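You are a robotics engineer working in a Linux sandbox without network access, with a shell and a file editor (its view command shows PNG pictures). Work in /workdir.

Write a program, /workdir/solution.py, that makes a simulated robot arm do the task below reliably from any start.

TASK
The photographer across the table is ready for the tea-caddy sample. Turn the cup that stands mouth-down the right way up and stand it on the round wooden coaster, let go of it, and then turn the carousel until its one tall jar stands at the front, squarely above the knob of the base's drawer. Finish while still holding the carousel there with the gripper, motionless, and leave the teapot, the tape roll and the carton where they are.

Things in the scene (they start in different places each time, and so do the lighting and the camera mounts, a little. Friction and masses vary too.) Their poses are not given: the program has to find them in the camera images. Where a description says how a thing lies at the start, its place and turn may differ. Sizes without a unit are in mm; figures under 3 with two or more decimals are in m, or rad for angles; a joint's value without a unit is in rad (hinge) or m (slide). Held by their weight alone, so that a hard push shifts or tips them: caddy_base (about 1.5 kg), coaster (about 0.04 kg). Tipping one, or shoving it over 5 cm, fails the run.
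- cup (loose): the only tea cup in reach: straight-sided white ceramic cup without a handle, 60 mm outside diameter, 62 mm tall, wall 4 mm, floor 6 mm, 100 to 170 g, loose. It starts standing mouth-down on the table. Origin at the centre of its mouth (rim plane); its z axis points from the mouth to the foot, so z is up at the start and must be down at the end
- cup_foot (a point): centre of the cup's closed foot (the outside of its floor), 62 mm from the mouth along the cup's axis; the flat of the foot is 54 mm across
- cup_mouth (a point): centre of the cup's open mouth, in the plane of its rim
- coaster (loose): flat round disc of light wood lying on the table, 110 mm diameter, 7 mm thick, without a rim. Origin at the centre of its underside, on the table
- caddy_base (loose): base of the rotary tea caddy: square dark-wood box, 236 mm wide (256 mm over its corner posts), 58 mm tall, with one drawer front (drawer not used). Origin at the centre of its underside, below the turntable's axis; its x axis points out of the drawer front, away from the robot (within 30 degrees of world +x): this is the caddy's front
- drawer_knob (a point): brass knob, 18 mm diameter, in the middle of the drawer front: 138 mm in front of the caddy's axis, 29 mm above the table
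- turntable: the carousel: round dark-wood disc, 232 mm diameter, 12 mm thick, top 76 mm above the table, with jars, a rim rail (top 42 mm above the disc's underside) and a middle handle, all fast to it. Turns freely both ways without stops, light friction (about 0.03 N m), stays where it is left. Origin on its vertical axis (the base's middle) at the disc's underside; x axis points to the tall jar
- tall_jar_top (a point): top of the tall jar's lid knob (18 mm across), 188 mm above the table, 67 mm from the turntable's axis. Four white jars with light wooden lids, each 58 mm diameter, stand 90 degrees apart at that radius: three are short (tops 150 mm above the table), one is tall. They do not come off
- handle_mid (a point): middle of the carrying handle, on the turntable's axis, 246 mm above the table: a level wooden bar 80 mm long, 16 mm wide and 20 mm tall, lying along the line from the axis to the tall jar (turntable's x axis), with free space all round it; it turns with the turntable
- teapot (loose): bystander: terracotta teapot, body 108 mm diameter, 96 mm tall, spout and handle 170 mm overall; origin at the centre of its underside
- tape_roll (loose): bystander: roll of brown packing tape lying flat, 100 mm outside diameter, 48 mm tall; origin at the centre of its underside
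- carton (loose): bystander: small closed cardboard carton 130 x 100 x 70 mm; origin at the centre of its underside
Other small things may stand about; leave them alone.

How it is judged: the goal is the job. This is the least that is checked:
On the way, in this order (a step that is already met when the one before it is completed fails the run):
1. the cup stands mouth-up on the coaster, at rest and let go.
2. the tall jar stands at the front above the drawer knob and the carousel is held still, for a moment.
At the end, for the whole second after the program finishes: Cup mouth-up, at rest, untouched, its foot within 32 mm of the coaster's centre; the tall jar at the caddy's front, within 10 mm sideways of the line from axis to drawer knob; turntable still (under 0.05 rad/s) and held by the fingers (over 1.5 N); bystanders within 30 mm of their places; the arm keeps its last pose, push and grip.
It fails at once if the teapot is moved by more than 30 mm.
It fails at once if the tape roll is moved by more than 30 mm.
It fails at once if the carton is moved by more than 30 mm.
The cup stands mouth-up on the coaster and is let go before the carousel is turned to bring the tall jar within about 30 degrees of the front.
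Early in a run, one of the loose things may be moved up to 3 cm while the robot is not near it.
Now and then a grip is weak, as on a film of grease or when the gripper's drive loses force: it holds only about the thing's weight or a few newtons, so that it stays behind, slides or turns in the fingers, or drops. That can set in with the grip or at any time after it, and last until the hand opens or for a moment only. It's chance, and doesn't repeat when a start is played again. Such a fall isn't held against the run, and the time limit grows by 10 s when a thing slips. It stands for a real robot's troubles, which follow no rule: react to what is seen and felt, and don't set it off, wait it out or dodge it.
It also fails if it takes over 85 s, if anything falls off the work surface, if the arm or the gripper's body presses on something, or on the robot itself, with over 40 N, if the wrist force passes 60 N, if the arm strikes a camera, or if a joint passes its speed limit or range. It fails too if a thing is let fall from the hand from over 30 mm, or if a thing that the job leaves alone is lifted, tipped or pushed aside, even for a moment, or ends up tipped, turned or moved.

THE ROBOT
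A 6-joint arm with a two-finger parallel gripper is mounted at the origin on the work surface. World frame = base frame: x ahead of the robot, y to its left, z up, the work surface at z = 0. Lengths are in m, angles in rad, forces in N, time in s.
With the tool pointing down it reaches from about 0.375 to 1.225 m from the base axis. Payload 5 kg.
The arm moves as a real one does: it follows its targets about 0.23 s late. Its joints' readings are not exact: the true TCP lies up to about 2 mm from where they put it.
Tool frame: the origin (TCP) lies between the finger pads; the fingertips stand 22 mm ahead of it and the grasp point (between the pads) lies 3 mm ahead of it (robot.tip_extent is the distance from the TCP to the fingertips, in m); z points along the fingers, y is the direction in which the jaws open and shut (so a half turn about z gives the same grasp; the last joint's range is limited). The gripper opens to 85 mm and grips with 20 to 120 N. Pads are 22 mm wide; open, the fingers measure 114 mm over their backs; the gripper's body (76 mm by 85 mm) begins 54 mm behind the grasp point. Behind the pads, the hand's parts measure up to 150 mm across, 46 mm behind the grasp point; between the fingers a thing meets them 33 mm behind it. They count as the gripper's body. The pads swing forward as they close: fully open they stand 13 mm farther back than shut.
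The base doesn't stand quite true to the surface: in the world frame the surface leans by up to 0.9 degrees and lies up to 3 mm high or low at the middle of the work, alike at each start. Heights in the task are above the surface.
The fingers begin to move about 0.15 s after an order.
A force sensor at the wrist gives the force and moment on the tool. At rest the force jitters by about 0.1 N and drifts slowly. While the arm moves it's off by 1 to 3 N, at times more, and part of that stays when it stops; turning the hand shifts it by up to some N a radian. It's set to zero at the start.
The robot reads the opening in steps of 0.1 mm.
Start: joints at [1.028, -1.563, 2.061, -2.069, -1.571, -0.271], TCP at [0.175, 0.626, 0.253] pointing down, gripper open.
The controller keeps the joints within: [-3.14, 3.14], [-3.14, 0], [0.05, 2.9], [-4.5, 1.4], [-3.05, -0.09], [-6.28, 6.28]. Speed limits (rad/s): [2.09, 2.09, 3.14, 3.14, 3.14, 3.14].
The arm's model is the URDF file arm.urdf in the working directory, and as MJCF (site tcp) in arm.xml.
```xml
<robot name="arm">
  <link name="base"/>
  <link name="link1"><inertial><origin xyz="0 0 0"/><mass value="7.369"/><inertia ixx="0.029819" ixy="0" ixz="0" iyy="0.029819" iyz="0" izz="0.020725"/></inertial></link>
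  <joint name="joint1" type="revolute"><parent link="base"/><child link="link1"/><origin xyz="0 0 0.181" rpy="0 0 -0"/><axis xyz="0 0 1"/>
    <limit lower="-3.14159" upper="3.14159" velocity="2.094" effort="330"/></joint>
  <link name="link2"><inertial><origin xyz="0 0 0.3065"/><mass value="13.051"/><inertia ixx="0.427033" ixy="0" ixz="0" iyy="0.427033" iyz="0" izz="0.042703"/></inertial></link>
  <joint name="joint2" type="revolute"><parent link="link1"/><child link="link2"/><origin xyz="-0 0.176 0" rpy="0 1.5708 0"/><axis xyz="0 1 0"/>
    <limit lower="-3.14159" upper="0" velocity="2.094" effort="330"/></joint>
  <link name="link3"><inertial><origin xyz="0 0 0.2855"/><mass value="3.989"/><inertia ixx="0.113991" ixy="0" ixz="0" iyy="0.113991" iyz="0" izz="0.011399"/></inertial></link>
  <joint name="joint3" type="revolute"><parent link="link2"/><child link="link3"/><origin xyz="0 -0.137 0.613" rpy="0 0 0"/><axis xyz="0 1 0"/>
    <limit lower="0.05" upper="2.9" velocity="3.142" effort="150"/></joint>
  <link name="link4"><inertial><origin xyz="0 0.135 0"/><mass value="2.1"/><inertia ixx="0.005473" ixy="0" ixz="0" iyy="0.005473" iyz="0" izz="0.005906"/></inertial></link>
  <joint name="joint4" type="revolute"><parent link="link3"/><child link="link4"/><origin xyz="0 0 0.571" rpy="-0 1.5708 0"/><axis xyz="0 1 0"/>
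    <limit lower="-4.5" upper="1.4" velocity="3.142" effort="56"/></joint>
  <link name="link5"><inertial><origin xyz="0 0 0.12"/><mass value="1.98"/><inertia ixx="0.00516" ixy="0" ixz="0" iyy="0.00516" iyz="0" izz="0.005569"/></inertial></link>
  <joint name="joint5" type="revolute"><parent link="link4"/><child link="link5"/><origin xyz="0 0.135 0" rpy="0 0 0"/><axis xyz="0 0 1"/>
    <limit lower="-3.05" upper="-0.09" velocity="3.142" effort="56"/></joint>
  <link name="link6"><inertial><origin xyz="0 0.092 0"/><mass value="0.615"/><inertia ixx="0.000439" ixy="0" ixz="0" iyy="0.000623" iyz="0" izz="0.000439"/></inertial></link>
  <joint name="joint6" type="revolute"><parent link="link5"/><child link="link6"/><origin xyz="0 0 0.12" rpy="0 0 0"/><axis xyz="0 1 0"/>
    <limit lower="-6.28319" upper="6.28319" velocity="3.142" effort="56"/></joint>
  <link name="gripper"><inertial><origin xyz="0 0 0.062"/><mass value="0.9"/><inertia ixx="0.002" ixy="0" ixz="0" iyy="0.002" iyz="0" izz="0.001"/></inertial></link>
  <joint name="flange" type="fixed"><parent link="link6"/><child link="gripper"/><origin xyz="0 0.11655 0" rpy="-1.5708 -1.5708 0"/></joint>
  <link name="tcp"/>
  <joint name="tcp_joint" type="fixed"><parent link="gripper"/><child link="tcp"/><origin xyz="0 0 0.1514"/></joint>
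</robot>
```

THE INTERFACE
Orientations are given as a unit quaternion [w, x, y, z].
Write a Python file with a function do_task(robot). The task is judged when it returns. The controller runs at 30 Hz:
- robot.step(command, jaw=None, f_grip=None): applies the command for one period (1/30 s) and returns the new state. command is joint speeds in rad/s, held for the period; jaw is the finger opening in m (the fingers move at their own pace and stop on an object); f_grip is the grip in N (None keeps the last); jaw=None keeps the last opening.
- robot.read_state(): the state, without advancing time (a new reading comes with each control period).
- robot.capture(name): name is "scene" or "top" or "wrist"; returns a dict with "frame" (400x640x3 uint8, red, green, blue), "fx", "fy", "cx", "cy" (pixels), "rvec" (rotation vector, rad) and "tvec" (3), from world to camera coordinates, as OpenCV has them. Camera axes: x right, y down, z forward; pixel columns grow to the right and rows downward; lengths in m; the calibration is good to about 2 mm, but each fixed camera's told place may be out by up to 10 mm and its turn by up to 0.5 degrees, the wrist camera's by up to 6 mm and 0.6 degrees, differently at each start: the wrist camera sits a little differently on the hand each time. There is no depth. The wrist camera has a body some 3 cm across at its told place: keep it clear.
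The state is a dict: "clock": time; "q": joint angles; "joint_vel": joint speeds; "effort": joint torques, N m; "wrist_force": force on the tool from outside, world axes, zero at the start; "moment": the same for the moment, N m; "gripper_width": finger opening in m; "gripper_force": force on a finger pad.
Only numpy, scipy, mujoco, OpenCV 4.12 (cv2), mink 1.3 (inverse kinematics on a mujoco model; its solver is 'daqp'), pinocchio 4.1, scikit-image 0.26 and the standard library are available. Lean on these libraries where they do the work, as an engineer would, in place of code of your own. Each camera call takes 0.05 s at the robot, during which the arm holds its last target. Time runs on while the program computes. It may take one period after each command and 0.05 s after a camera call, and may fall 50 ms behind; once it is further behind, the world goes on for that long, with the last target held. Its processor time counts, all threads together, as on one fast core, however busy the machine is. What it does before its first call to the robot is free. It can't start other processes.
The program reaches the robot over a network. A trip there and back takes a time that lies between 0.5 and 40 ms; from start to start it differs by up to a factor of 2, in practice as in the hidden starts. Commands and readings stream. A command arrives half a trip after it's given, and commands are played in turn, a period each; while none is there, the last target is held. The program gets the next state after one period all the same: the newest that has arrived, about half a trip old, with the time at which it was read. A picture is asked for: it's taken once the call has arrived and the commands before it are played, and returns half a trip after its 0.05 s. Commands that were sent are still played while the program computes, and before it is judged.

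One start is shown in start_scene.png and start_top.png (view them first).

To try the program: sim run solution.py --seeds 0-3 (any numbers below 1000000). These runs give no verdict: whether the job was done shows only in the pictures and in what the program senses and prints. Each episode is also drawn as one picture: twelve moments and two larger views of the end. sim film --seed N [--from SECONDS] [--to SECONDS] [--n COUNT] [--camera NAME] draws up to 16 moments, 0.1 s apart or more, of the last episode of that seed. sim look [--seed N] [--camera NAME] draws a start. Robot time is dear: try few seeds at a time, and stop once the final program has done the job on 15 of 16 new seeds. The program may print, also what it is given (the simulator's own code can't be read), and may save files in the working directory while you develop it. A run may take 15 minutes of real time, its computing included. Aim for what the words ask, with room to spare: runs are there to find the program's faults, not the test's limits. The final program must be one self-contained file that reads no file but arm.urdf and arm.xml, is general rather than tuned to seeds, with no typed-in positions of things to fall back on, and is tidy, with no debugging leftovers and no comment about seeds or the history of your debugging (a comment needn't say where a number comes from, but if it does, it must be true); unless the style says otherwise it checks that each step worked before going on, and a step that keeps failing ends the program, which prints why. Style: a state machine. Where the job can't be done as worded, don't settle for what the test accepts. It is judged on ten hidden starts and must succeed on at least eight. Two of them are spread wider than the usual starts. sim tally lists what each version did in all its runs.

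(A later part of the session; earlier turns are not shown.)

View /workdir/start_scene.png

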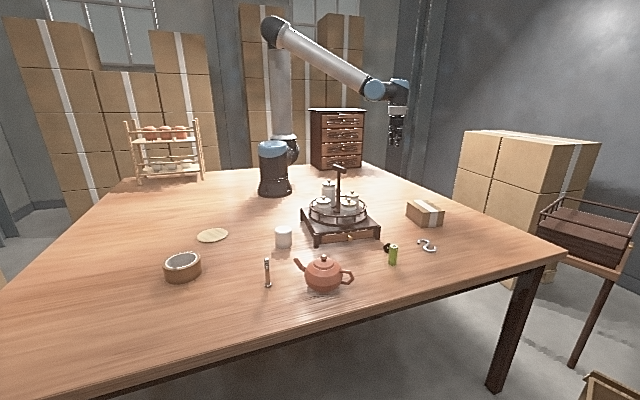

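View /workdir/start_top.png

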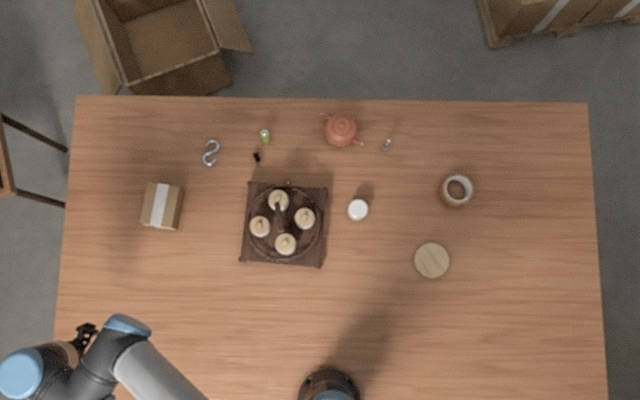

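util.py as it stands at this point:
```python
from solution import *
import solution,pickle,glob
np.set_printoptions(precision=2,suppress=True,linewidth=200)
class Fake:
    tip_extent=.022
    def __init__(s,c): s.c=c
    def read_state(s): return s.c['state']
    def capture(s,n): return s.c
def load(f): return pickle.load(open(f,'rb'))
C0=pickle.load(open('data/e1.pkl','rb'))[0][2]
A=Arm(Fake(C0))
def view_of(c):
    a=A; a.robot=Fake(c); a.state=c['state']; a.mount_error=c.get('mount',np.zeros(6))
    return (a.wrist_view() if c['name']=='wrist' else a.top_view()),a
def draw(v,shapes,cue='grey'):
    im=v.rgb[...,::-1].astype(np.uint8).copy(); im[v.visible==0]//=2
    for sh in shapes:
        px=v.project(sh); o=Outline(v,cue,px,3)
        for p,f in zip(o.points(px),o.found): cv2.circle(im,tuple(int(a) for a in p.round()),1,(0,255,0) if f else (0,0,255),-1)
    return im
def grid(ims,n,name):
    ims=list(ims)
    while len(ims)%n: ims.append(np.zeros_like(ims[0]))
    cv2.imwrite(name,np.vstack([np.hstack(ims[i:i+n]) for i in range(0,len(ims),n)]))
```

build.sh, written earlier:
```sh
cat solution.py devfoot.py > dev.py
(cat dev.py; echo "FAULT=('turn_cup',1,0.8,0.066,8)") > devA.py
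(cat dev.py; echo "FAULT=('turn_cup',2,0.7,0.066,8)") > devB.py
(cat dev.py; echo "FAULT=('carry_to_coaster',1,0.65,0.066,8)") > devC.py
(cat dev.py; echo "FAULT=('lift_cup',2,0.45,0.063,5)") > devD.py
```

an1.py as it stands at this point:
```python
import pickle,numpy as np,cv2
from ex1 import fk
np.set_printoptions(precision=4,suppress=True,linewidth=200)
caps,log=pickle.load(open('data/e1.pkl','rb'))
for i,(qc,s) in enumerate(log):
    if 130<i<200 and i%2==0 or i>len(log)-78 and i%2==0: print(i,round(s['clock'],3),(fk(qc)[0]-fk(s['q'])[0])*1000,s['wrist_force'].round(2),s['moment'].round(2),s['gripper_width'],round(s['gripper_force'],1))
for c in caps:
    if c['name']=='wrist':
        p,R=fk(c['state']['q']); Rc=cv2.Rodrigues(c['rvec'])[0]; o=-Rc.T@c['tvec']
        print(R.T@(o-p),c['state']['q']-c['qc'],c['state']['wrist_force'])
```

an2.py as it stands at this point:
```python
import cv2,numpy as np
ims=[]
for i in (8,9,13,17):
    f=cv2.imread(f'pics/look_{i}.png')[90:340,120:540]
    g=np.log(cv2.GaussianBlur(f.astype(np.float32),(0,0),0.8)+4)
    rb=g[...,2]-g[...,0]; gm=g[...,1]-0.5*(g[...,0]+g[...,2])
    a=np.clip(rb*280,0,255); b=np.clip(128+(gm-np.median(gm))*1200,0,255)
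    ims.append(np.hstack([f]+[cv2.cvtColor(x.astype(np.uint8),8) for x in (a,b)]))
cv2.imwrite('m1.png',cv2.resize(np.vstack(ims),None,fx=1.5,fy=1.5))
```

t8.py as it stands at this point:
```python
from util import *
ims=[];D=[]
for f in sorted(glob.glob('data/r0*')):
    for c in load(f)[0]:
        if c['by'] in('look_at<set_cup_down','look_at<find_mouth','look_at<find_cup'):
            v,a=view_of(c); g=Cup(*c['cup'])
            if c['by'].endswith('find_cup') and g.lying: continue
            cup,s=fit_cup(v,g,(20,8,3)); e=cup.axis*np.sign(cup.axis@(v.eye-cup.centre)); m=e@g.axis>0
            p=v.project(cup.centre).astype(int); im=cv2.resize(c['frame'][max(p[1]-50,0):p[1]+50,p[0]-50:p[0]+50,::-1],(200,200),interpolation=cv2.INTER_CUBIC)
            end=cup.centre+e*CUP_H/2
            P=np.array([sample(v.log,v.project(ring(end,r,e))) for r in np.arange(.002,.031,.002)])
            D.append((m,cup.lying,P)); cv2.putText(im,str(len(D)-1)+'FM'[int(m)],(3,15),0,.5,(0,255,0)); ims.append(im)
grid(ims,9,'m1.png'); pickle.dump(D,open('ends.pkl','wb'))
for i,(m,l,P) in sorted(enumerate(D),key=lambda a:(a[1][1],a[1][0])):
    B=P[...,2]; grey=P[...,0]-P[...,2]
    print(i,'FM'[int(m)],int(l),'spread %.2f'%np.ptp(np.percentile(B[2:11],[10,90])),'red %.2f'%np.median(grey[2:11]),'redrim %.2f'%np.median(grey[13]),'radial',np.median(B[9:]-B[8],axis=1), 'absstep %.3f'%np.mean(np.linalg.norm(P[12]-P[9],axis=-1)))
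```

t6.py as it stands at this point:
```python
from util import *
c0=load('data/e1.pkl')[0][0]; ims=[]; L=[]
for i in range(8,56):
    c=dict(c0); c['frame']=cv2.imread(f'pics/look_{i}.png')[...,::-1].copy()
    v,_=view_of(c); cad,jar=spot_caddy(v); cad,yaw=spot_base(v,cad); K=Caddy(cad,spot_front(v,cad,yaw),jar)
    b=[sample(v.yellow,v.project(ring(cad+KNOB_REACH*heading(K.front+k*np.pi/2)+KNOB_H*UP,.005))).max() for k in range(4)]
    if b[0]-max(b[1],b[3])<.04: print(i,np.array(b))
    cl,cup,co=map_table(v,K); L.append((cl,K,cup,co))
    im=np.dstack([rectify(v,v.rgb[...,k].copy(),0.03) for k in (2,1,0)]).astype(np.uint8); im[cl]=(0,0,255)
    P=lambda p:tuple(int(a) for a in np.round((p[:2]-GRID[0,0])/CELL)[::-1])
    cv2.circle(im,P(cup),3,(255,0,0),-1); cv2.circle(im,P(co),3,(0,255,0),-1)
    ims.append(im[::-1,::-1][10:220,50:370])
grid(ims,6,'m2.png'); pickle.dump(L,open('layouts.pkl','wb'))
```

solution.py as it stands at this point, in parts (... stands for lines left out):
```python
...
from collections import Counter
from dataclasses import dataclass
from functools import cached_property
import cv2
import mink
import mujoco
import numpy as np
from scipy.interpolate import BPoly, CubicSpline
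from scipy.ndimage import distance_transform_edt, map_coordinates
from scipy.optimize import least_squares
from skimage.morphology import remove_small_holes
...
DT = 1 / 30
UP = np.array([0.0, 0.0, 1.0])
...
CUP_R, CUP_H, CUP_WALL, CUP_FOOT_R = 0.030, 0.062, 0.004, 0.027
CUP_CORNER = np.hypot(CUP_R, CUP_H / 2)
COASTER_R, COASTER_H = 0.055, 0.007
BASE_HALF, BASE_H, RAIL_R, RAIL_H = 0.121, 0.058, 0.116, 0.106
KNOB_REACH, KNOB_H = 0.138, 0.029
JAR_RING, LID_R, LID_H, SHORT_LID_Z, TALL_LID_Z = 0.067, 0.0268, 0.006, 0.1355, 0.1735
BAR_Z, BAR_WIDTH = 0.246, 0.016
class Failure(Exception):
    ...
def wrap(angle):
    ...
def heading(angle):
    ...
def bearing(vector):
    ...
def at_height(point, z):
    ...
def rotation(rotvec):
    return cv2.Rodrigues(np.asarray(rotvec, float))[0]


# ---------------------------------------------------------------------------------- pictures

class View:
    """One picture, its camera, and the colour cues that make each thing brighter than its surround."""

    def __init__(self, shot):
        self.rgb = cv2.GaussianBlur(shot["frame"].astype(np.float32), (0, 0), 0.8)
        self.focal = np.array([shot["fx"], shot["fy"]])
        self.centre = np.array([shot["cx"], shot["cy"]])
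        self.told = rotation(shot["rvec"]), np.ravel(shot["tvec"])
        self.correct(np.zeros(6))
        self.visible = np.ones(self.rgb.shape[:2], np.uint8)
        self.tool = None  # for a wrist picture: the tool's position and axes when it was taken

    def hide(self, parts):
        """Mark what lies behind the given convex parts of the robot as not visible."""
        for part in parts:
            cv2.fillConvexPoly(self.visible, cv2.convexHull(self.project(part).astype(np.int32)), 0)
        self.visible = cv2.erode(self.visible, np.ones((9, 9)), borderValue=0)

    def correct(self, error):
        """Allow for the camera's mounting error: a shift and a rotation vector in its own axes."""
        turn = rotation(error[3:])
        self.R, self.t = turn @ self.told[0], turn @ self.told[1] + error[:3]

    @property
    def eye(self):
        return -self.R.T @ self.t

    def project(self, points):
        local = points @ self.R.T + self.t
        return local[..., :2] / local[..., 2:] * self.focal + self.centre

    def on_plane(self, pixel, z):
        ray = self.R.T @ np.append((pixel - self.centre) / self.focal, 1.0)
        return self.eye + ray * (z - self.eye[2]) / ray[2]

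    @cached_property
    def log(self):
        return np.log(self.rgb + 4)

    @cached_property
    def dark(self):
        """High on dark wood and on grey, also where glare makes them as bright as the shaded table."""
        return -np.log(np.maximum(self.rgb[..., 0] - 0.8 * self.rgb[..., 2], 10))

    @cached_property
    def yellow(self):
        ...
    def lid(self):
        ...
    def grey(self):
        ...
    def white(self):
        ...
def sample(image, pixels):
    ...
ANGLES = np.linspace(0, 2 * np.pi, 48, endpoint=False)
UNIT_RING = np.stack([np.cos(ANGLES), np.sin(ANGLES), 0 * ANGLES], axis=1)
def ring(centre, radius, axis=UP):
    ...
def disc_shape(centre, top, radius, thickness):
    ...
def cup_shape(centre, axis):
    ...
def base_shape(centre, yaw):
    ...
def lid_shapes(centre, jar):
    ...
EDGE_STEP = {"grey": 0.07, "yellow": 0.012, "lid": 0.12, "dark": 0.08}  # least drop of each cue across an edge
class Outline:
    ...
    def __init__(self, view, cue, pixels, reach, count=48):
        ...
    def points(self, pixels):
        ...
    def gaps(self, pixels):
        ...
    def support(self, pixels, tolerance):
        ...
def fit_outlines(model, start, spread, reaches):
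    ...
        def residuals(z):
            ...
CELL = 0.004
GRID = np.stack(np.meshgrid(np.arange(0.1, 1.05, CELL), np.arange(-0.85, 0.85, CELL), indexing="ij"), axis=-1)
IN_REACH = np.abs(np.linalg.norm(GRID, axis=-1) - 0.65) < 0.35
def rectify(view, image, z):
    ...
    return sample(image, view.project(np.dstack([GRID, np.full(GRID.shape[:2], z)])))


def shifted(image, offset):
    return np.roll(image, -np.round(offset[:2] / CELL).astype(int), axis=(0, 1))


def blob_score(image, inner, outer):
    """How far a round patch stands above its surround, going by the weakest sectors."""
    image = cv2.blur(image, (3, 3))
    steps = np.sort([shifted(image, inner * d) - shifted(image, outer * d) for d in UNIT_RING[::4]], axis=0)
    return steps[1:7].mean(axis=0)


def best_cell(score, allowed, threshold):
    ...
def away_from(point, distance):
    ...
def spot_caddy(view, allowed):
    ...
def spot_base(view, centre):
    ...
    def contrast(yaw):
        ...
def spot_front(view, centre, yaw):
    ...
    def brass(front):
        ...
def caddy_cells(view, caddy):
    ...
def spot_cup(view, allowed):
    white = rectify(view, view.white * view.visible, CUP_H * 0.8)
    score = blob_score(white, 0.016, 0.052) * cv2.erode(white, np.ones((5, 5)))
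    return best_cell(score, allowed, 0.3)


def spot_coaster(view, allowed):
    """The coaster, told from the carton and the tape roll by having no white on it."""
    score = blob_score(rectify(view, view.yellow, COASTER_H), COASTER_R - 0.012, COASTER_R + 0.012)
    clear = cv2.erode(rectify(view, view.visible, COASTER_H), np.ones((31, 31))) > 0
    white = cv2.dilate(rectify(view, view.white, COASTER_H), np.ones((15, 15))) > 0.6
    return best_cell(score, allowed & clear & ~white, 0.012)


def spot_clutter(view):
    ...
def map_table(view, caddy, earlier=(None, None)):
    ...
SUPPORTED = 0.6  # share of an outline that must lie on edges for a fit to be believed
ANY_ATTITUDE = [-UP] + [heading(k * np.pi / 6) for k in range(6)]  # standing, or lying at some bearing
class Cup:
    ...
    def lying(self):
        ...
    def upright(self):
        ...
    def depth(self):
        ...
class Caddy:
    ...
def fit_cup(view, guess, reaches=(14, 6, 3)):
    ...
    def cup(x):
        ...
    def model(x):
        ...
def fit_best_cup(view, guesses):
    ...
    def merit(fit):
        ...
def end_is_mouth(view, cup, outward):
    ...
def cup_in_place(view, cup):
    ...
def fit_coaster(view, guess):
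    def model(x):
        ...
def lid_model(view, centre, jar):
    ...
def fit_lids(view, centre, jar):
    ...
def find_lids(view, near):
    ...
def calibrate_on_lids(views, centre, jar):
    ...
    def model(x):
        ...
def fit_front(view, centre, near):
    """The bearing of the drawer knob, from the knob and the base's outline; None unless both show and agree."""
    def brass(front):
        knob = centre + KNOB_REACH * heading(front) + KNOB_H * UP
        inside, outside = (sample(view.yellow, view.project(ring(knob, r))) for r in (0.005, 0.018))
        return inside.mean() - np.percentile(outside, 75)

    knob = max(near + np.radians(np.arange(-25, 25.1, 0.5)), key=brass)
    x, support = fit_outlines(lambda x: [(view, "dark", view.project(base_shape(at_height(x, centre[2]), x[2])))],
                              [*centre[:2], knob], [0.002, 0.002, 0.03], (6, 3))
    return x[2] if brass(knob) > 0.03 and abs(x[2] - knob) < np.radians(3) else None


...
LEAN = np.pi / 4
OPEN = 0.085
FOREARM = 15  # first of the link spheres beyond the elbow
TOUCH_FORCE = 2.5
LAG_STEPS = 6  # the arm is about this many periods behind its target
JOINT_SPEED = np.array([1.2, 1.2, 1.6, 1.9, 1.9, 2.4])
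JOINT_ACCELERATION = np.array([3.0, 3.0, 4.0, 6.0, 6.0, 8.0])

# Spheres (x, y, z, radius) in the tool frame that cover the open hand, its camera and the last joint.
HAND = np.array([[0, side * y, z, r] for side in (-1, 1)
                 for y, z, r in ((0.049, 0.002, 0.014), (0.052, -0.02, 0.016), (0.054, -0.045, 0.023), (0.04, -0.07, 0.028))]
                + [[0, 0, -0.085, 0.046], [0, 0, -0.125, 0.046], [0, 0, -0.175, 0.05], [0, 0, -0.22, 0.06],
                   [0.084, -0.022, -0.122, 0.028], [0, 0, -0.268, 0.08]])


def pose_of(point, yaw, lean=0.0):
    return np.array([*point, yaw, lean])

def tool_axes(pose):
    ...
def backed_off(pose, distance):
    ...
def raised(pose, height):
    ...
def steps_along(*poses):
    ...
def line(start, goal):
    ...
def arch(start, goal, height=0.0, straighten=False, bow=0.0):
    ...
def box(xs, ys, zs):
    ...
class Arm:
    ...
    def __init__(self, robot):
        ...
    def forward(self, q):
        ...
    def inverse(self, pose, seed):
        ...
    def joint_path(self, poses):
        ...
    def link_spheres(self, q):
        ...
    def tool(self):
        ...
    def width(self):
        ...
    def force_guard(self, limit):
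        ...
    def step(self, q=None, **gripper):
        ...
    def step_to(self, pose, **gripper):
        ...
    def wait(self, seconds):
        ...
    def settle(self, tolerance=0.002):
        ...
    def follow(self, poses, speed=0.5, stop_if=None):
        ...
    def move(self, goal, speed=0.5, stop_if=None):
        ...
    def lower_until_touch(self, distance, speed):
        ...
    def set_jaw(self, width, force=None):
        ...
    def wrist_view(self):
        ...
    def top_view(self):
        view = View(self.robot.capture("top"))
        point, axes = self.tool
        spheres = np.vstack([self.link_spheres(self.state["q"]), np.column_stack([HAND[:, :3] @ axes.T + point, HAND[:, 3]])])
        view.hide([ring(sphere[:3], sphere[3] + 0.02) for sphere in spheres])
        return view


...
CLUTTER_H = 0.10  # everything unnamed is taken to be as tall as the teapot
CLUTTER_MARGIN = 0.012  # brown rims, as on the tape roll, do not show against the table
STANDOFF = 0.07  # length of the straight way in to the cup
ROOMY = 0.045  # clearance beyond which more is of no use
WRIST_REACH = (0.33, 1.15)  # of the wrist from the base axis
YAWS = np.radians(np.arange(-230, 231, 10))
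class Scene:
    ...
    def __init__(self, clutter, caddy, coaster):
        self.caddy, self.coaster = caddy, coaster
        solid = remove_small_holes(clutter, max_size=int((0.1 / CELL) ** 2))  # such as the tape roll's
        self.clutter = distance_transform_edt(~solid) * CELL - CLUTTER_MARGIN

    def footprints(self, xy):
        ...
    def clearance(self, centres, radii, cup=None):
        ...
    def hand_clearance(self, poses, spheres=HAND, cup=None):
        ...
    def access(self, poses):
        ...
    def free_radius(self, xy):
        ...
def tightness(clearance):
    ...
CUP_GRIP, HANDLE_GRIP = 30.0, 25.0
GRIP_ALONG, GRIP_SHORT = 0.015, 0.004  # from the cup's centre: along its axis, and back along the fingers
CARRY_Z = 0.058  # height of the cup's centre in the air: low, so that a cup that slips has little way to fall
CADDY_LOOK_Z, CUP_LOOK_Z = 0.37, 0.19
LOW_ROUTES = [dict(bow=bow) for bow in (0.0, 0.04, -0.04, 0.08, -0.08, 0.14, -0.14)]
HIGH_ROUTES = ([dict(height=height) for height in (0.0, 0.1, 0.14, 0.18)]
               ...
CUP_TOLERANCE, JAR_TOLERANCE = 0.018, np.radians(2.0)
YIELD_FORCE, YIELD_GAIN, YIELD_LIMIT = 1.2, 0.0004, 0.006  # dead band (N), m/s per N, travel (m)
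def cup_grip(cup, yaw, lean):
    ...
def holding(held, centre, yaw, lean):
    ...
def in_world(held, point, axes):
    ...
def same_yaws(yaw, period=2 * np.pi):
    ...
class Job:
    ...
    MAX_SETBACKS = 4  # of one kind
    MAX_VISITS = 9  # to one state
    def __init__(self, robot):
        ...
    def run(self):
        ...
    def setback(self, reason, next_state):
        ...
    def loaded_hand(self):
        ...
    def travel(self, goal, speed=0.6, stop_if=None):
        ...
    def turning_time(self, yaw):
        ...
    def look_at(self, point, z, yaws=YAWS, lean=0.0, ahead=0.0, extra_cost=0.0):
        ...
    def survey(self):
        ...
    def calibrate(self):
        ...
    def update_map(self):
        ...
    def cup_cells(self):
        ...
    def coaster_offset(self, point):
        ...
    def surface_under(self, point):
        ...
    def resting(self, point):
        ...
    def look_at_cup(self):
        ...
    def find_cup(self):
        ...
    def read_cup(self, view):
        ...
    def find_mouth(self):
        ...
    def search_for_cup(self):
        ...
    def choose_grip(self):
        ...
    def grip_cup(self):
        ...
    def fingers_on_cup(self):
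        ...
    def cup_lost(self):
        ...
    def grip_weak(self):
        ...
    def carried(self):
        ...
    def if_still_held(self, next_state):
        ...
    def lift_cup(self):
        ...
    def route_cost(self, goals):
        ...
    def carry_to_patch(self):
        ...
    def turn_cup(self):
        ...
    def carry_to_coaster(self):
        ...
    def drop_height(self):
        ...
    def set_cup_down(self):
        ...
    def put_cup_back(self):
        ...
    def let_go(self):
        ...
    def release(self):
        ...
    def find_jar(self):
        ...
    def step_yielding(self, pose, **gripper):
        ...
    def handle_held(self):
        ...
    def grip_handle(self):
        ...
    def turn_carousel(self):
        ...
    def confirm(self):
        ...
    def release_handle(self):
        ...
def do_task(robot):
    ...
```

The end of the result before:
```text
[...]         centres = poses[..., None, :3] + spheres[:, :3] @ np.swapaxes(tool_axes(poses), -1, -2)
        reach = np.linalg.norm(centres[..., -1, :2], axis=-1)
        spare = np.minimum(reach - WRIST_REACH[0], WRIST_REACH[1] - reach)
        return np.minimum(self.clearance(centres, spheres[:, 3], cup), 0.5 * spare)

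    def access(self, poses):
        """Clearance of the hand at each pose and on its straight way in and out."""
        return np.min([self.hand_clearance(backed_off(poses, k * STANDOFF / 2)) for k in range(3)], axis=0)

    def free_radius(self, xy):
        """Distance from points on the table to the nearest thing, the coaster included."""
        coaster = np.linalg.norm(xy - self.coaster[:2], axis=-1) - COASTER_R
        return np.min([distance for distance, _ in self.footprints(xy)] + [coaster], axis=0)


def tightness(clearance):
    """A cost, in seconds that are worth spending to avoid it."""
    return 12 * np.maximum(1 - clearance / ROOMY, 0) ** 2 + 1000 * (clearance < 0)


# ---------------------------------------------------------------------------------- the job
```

```bash
cd /workdir; python - <<'E'
def rep(a,b):
    global s
    assert a in s, a
    s=s.replace(a,b)
s=open('solution.py').read()
a,b=s.index("    def on_plane"),s.index("    @cached_property\n    def log")
s=s[:a]+s[b:]
rep('''    x, support = fit_outlines(lambda x: [(view, "dark", view.project(base_shape(at_height(x, centre[2]), x[2])))],
                              [*centre[:2], knob]''','''    x, _ = fit_outlines(lambda x: [(view, "dark", view.project(base_shape(at_height(x, centre[2]), x[2])))],
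                        [*centre[:2], knob]''')
rep('''HAND = np.array([[0, side * y, z, r] for side in (-1, 1)
                 for y, z, r in ((0.049, 0.002, 0.014), (0.052, -0.02, 0.016), (0.054, -0.045, 0.023), (0.04, -0.07, 0.028))]
''','''# The last one is centred on the wrist.
FINGER = ((0.049, 0.002, 0.014), (0.052, -0.02, 0.016), (0.054, -0.045, 0.023), (0.04, -0.07, 0.028))
HAND = np.array([[0, side * y, z, r] for side in (-1, 1) for y, z, r in FINGER]
''')
rep('''        spheres = np.vstack([self.link_spheres(self.state["q"]), np.column_stack([HAND[:, :3] @ axes.T + point, HAND[:, 3]])])
''','''        hand = np.column_stack([HAND[:, :3] @ axes.T + point, HAND[:, 3]])
        spheres = np.vstack([self.link_spheres(self.state["q"]), hand])
''')
rep("  # such as the tape roll's","  # as in the tape roll")
open('solution.py','w').write(s)
E
sh build.sh; awk 'length>120{print FILENAME": "FNR}' solution.py
cat > t16.py <<'E'
from util import *
import solution as S
c0=load('data/e1.pkl')[0][0]; shots=[]
for i in range(8,56):
    c=dict(c0); c['frame']=cv2.imread(f'pics/look_{i}.png')[...,::-1].copy(); shots.append((i,c))
for f in sorted(glob.glob('data/r0*')): shots.append((f[5:9],[c for c in load(f)[0] if c['name']=='top'][0]))
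bc=S.best_cell; got=[]
def spy(score,allowed,th):
    p=bc(score,allowed,th); s=cv2.blur(score,(3,3)); ok=allowed&IN_REACH; o=ok&away_from(p,.06)
    got.append((s[ok].max(),s[o].max(),bc(score,o,-9)[:2])); return p
S.best_cell=spy; R=[]
for n,c in shots:
    v,_=view_of(c); cad,jar=spot_caddy(v,IN_REACH); got.clear(); map_table(v,Caddy(cad,0.,jar)); R.append((n,*got))
for k,name in ((1,'cup'),(2,'coaster')):
    print(name,'min',min(r[k][0] for r in R))
    for r in sorted(R,key=lambda r:-r[k][1]/r[k][0])[:5]: print('  ',r[0],'%.3f %.3f'%r[k][:2],r[k][2])
E
python t16.py
```

```text
cup min 0.87309
   43 0.950 0.787 [0.26 0.83]
   r025 0.928 0.746 [0.58 0.55]
   r016 0.925 0.714 [0.57 0.53]
   15 0.926 0.711 [0.59 0.5 ]
   12 0.903 0.679 [0.54 0.47]
coaster min 0.023033036
   9 0.063 0.054 [ 0.34 -0.49]
   r005 0.063 0.054 [ 0.33 -0.47]
   r011 0.064 0.054 [ 0.33 -0.48]
   21 0.044 0.026 [ 0.35 -0.5 ]
   23 0.049 0.025 [ 0.34 -0.5 ]
```

```bash
cd /workdir; python - <<'E'
def rep(a,b):
    global s
    assert a in s, a
    s=s.replace(a,b)
s=open('solution.py').read()
rep('''def blob_score(image, inner, outer):
    """How far a round patch stands above its surround, going by the weakest sectors."""''','''def blob_score(image, inner, outer, sectors=6):
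    """How far a round patch stands above its surround, going by the weakest of twelve sectors but one."""''')
rep("steps[1:7].mean","steps[1:1 + sectors].mean")
rep("blob_score(white, 0.016, 0.052)","blob_score(white, 0.016, 0.052, sectors=1)")
rep('''told from the carton and the tape roll by having no white on it."""''','''told from the carton, the tape roll and the like by having no white or grey on it."""''')
rep('''    white = cv2.dilate(rectify(view, view.white, COASTER_H), np.ones((15, 15))) > 0.6
''','''    grey = cv2.dilate(rectify(view, view.grey, COASTER_H), np.ones((13, 13))) > 0.6
''')
rep("allowed & clear & ~white","allowed & clear & ~grey")
rep("score, allowed, 0.3)","score, allowed, 0.25)")
open('solution.py','w').write(s)
E
sh build.sh; python t16.py
cat > t17.py <<'E'
from util import *
n=0;miss=[];E=[]
for f in sorted(glob.glob('data/r0*')):
    caps=load(f)[0]
    for c in caps:
        if c['by'] in('look_at<find_cup','look_at<look_at_cup'):
            v,_=view_of(c); p=spot_cup(v,~away_from(c['cup'][0],.12)); n+=1
            if p is None: miss.append((f,c['state']['clock']))
            else: E.append(np.linalg.norm((p-c['cup'][0])[:2]))
    T=[c for c in caps if c['name']=='top']
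    v,_=view_of(T[0]); cad,jar=spot_caddy(v,IN_REACH); K=Caddy(cad,0.,jar); _,a,b=map_table(v,K)
    v,_=view_of(T[1]); _,a2,b2=map_table(v,K,(a,b))
    if a2 is a or b2 is b: print(f,'second top picture kept the earlier',a2 is a,b2 is b)
print(n,miss,np.sort(E)[-5:]*1e3)
E
python t17.py
```

```text
cup min 0.8497994
   r025 0.901 0.558 [0.58 0.55]
   16 0.962 0.570 [0.5  0.55]
   15 0.881 0.519 [0.59 0.5 ]
   r016 0.883 0.514 [0.47 0.53]
   r023 0.920 0.524 [0.61 0.55]
coaster min 0.024741402
   r015 0.025 0.024 [ 0.42 -0.15]
   37 0.034 0.031 [ 0.66 -0.23]
   14 0.026 0.023 [ 0.42 -0.14]
   r017 0.033 0.027 [ 0.68 -0.43]
   33 0.025 0.020 [ 0.64 -0.38]
data/r004_396.pkl second top picture kept the earlier False True
data/r014_712.pkl second top picture kept the earlier True False
data/r020_705.pkl second top picture kept the earlier False True
55 [] [16.14 16.49 20.   20.21 20.4 ]
```

```bash
cd /workdir; python - <<'E'
def rep(a,b):
    global s
    assert a in s, a
    s=s.replace(a,b)
s=open('solution.py').read()
rep("np.ones((13, 13))) > 0.6","np.ones((15, 15))) > 0.6")
rep('''    score = blob_score(rectify(view, view.yellow, COASTER_H), COASTER_R - 0.012, COASTER_R + 0.012)
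''','''    yellow = rectify(view, view.yellow, COASTER_H)
    score = np.minimum(*(blob_score(yellow, inner, COASTER_R + 0.012) for inner in (0.012, COASTER_R - 0.012)))
''')
open('solution.py','w').write(s)
E
sh build.sh; python t16.py | tail -6; python t17.py
cp layouts.pkl layouts_old.pkl; sed -i 's/cad,jar=spot_caddy(v);/cad,jar=spot_caddy(v,IN_REACH);/; /if b\[0\]/d' t6.py; python t6.py; python - <<'E'
import pickle,numpy as np,solution
a,b=(pickle.load(open(f,'rb')) for f in('layouts.pkl','layouts_old.pkl'))
print('largest change from the checked maps, mm: cup',max(np.linalg.norm(x[2]-y[2]) for x,y in zip(a,b))*1e3,'coaster',max(np.linalg.norm(x[3]-y[3]) for x,y in zip(a,b))*1e3)
E
```

```text
coaster min 0.022760991
   37 0.031 0.007 [ 0.67 -0.44]
   14 0.023 0.004 [0.5  0.12]
   r015 0.024 0.004 [0.5  0.11]
   33 0.024 0.004 [0.56 0.04]
   27 0.039 0.006 [0.78 0.23]
data/r004_396.pkl second top picture kept the earlier False True
data/r014_712.pkl second top picture kept the earlier True False
data/r020_705.pkl second top picture kept the earlier False True
55 [] [16.14 16.49 20.   20.21 20.4 ]
largest change from the checked maps, mm: cup 5.656854249492385 coaster 0.0
```

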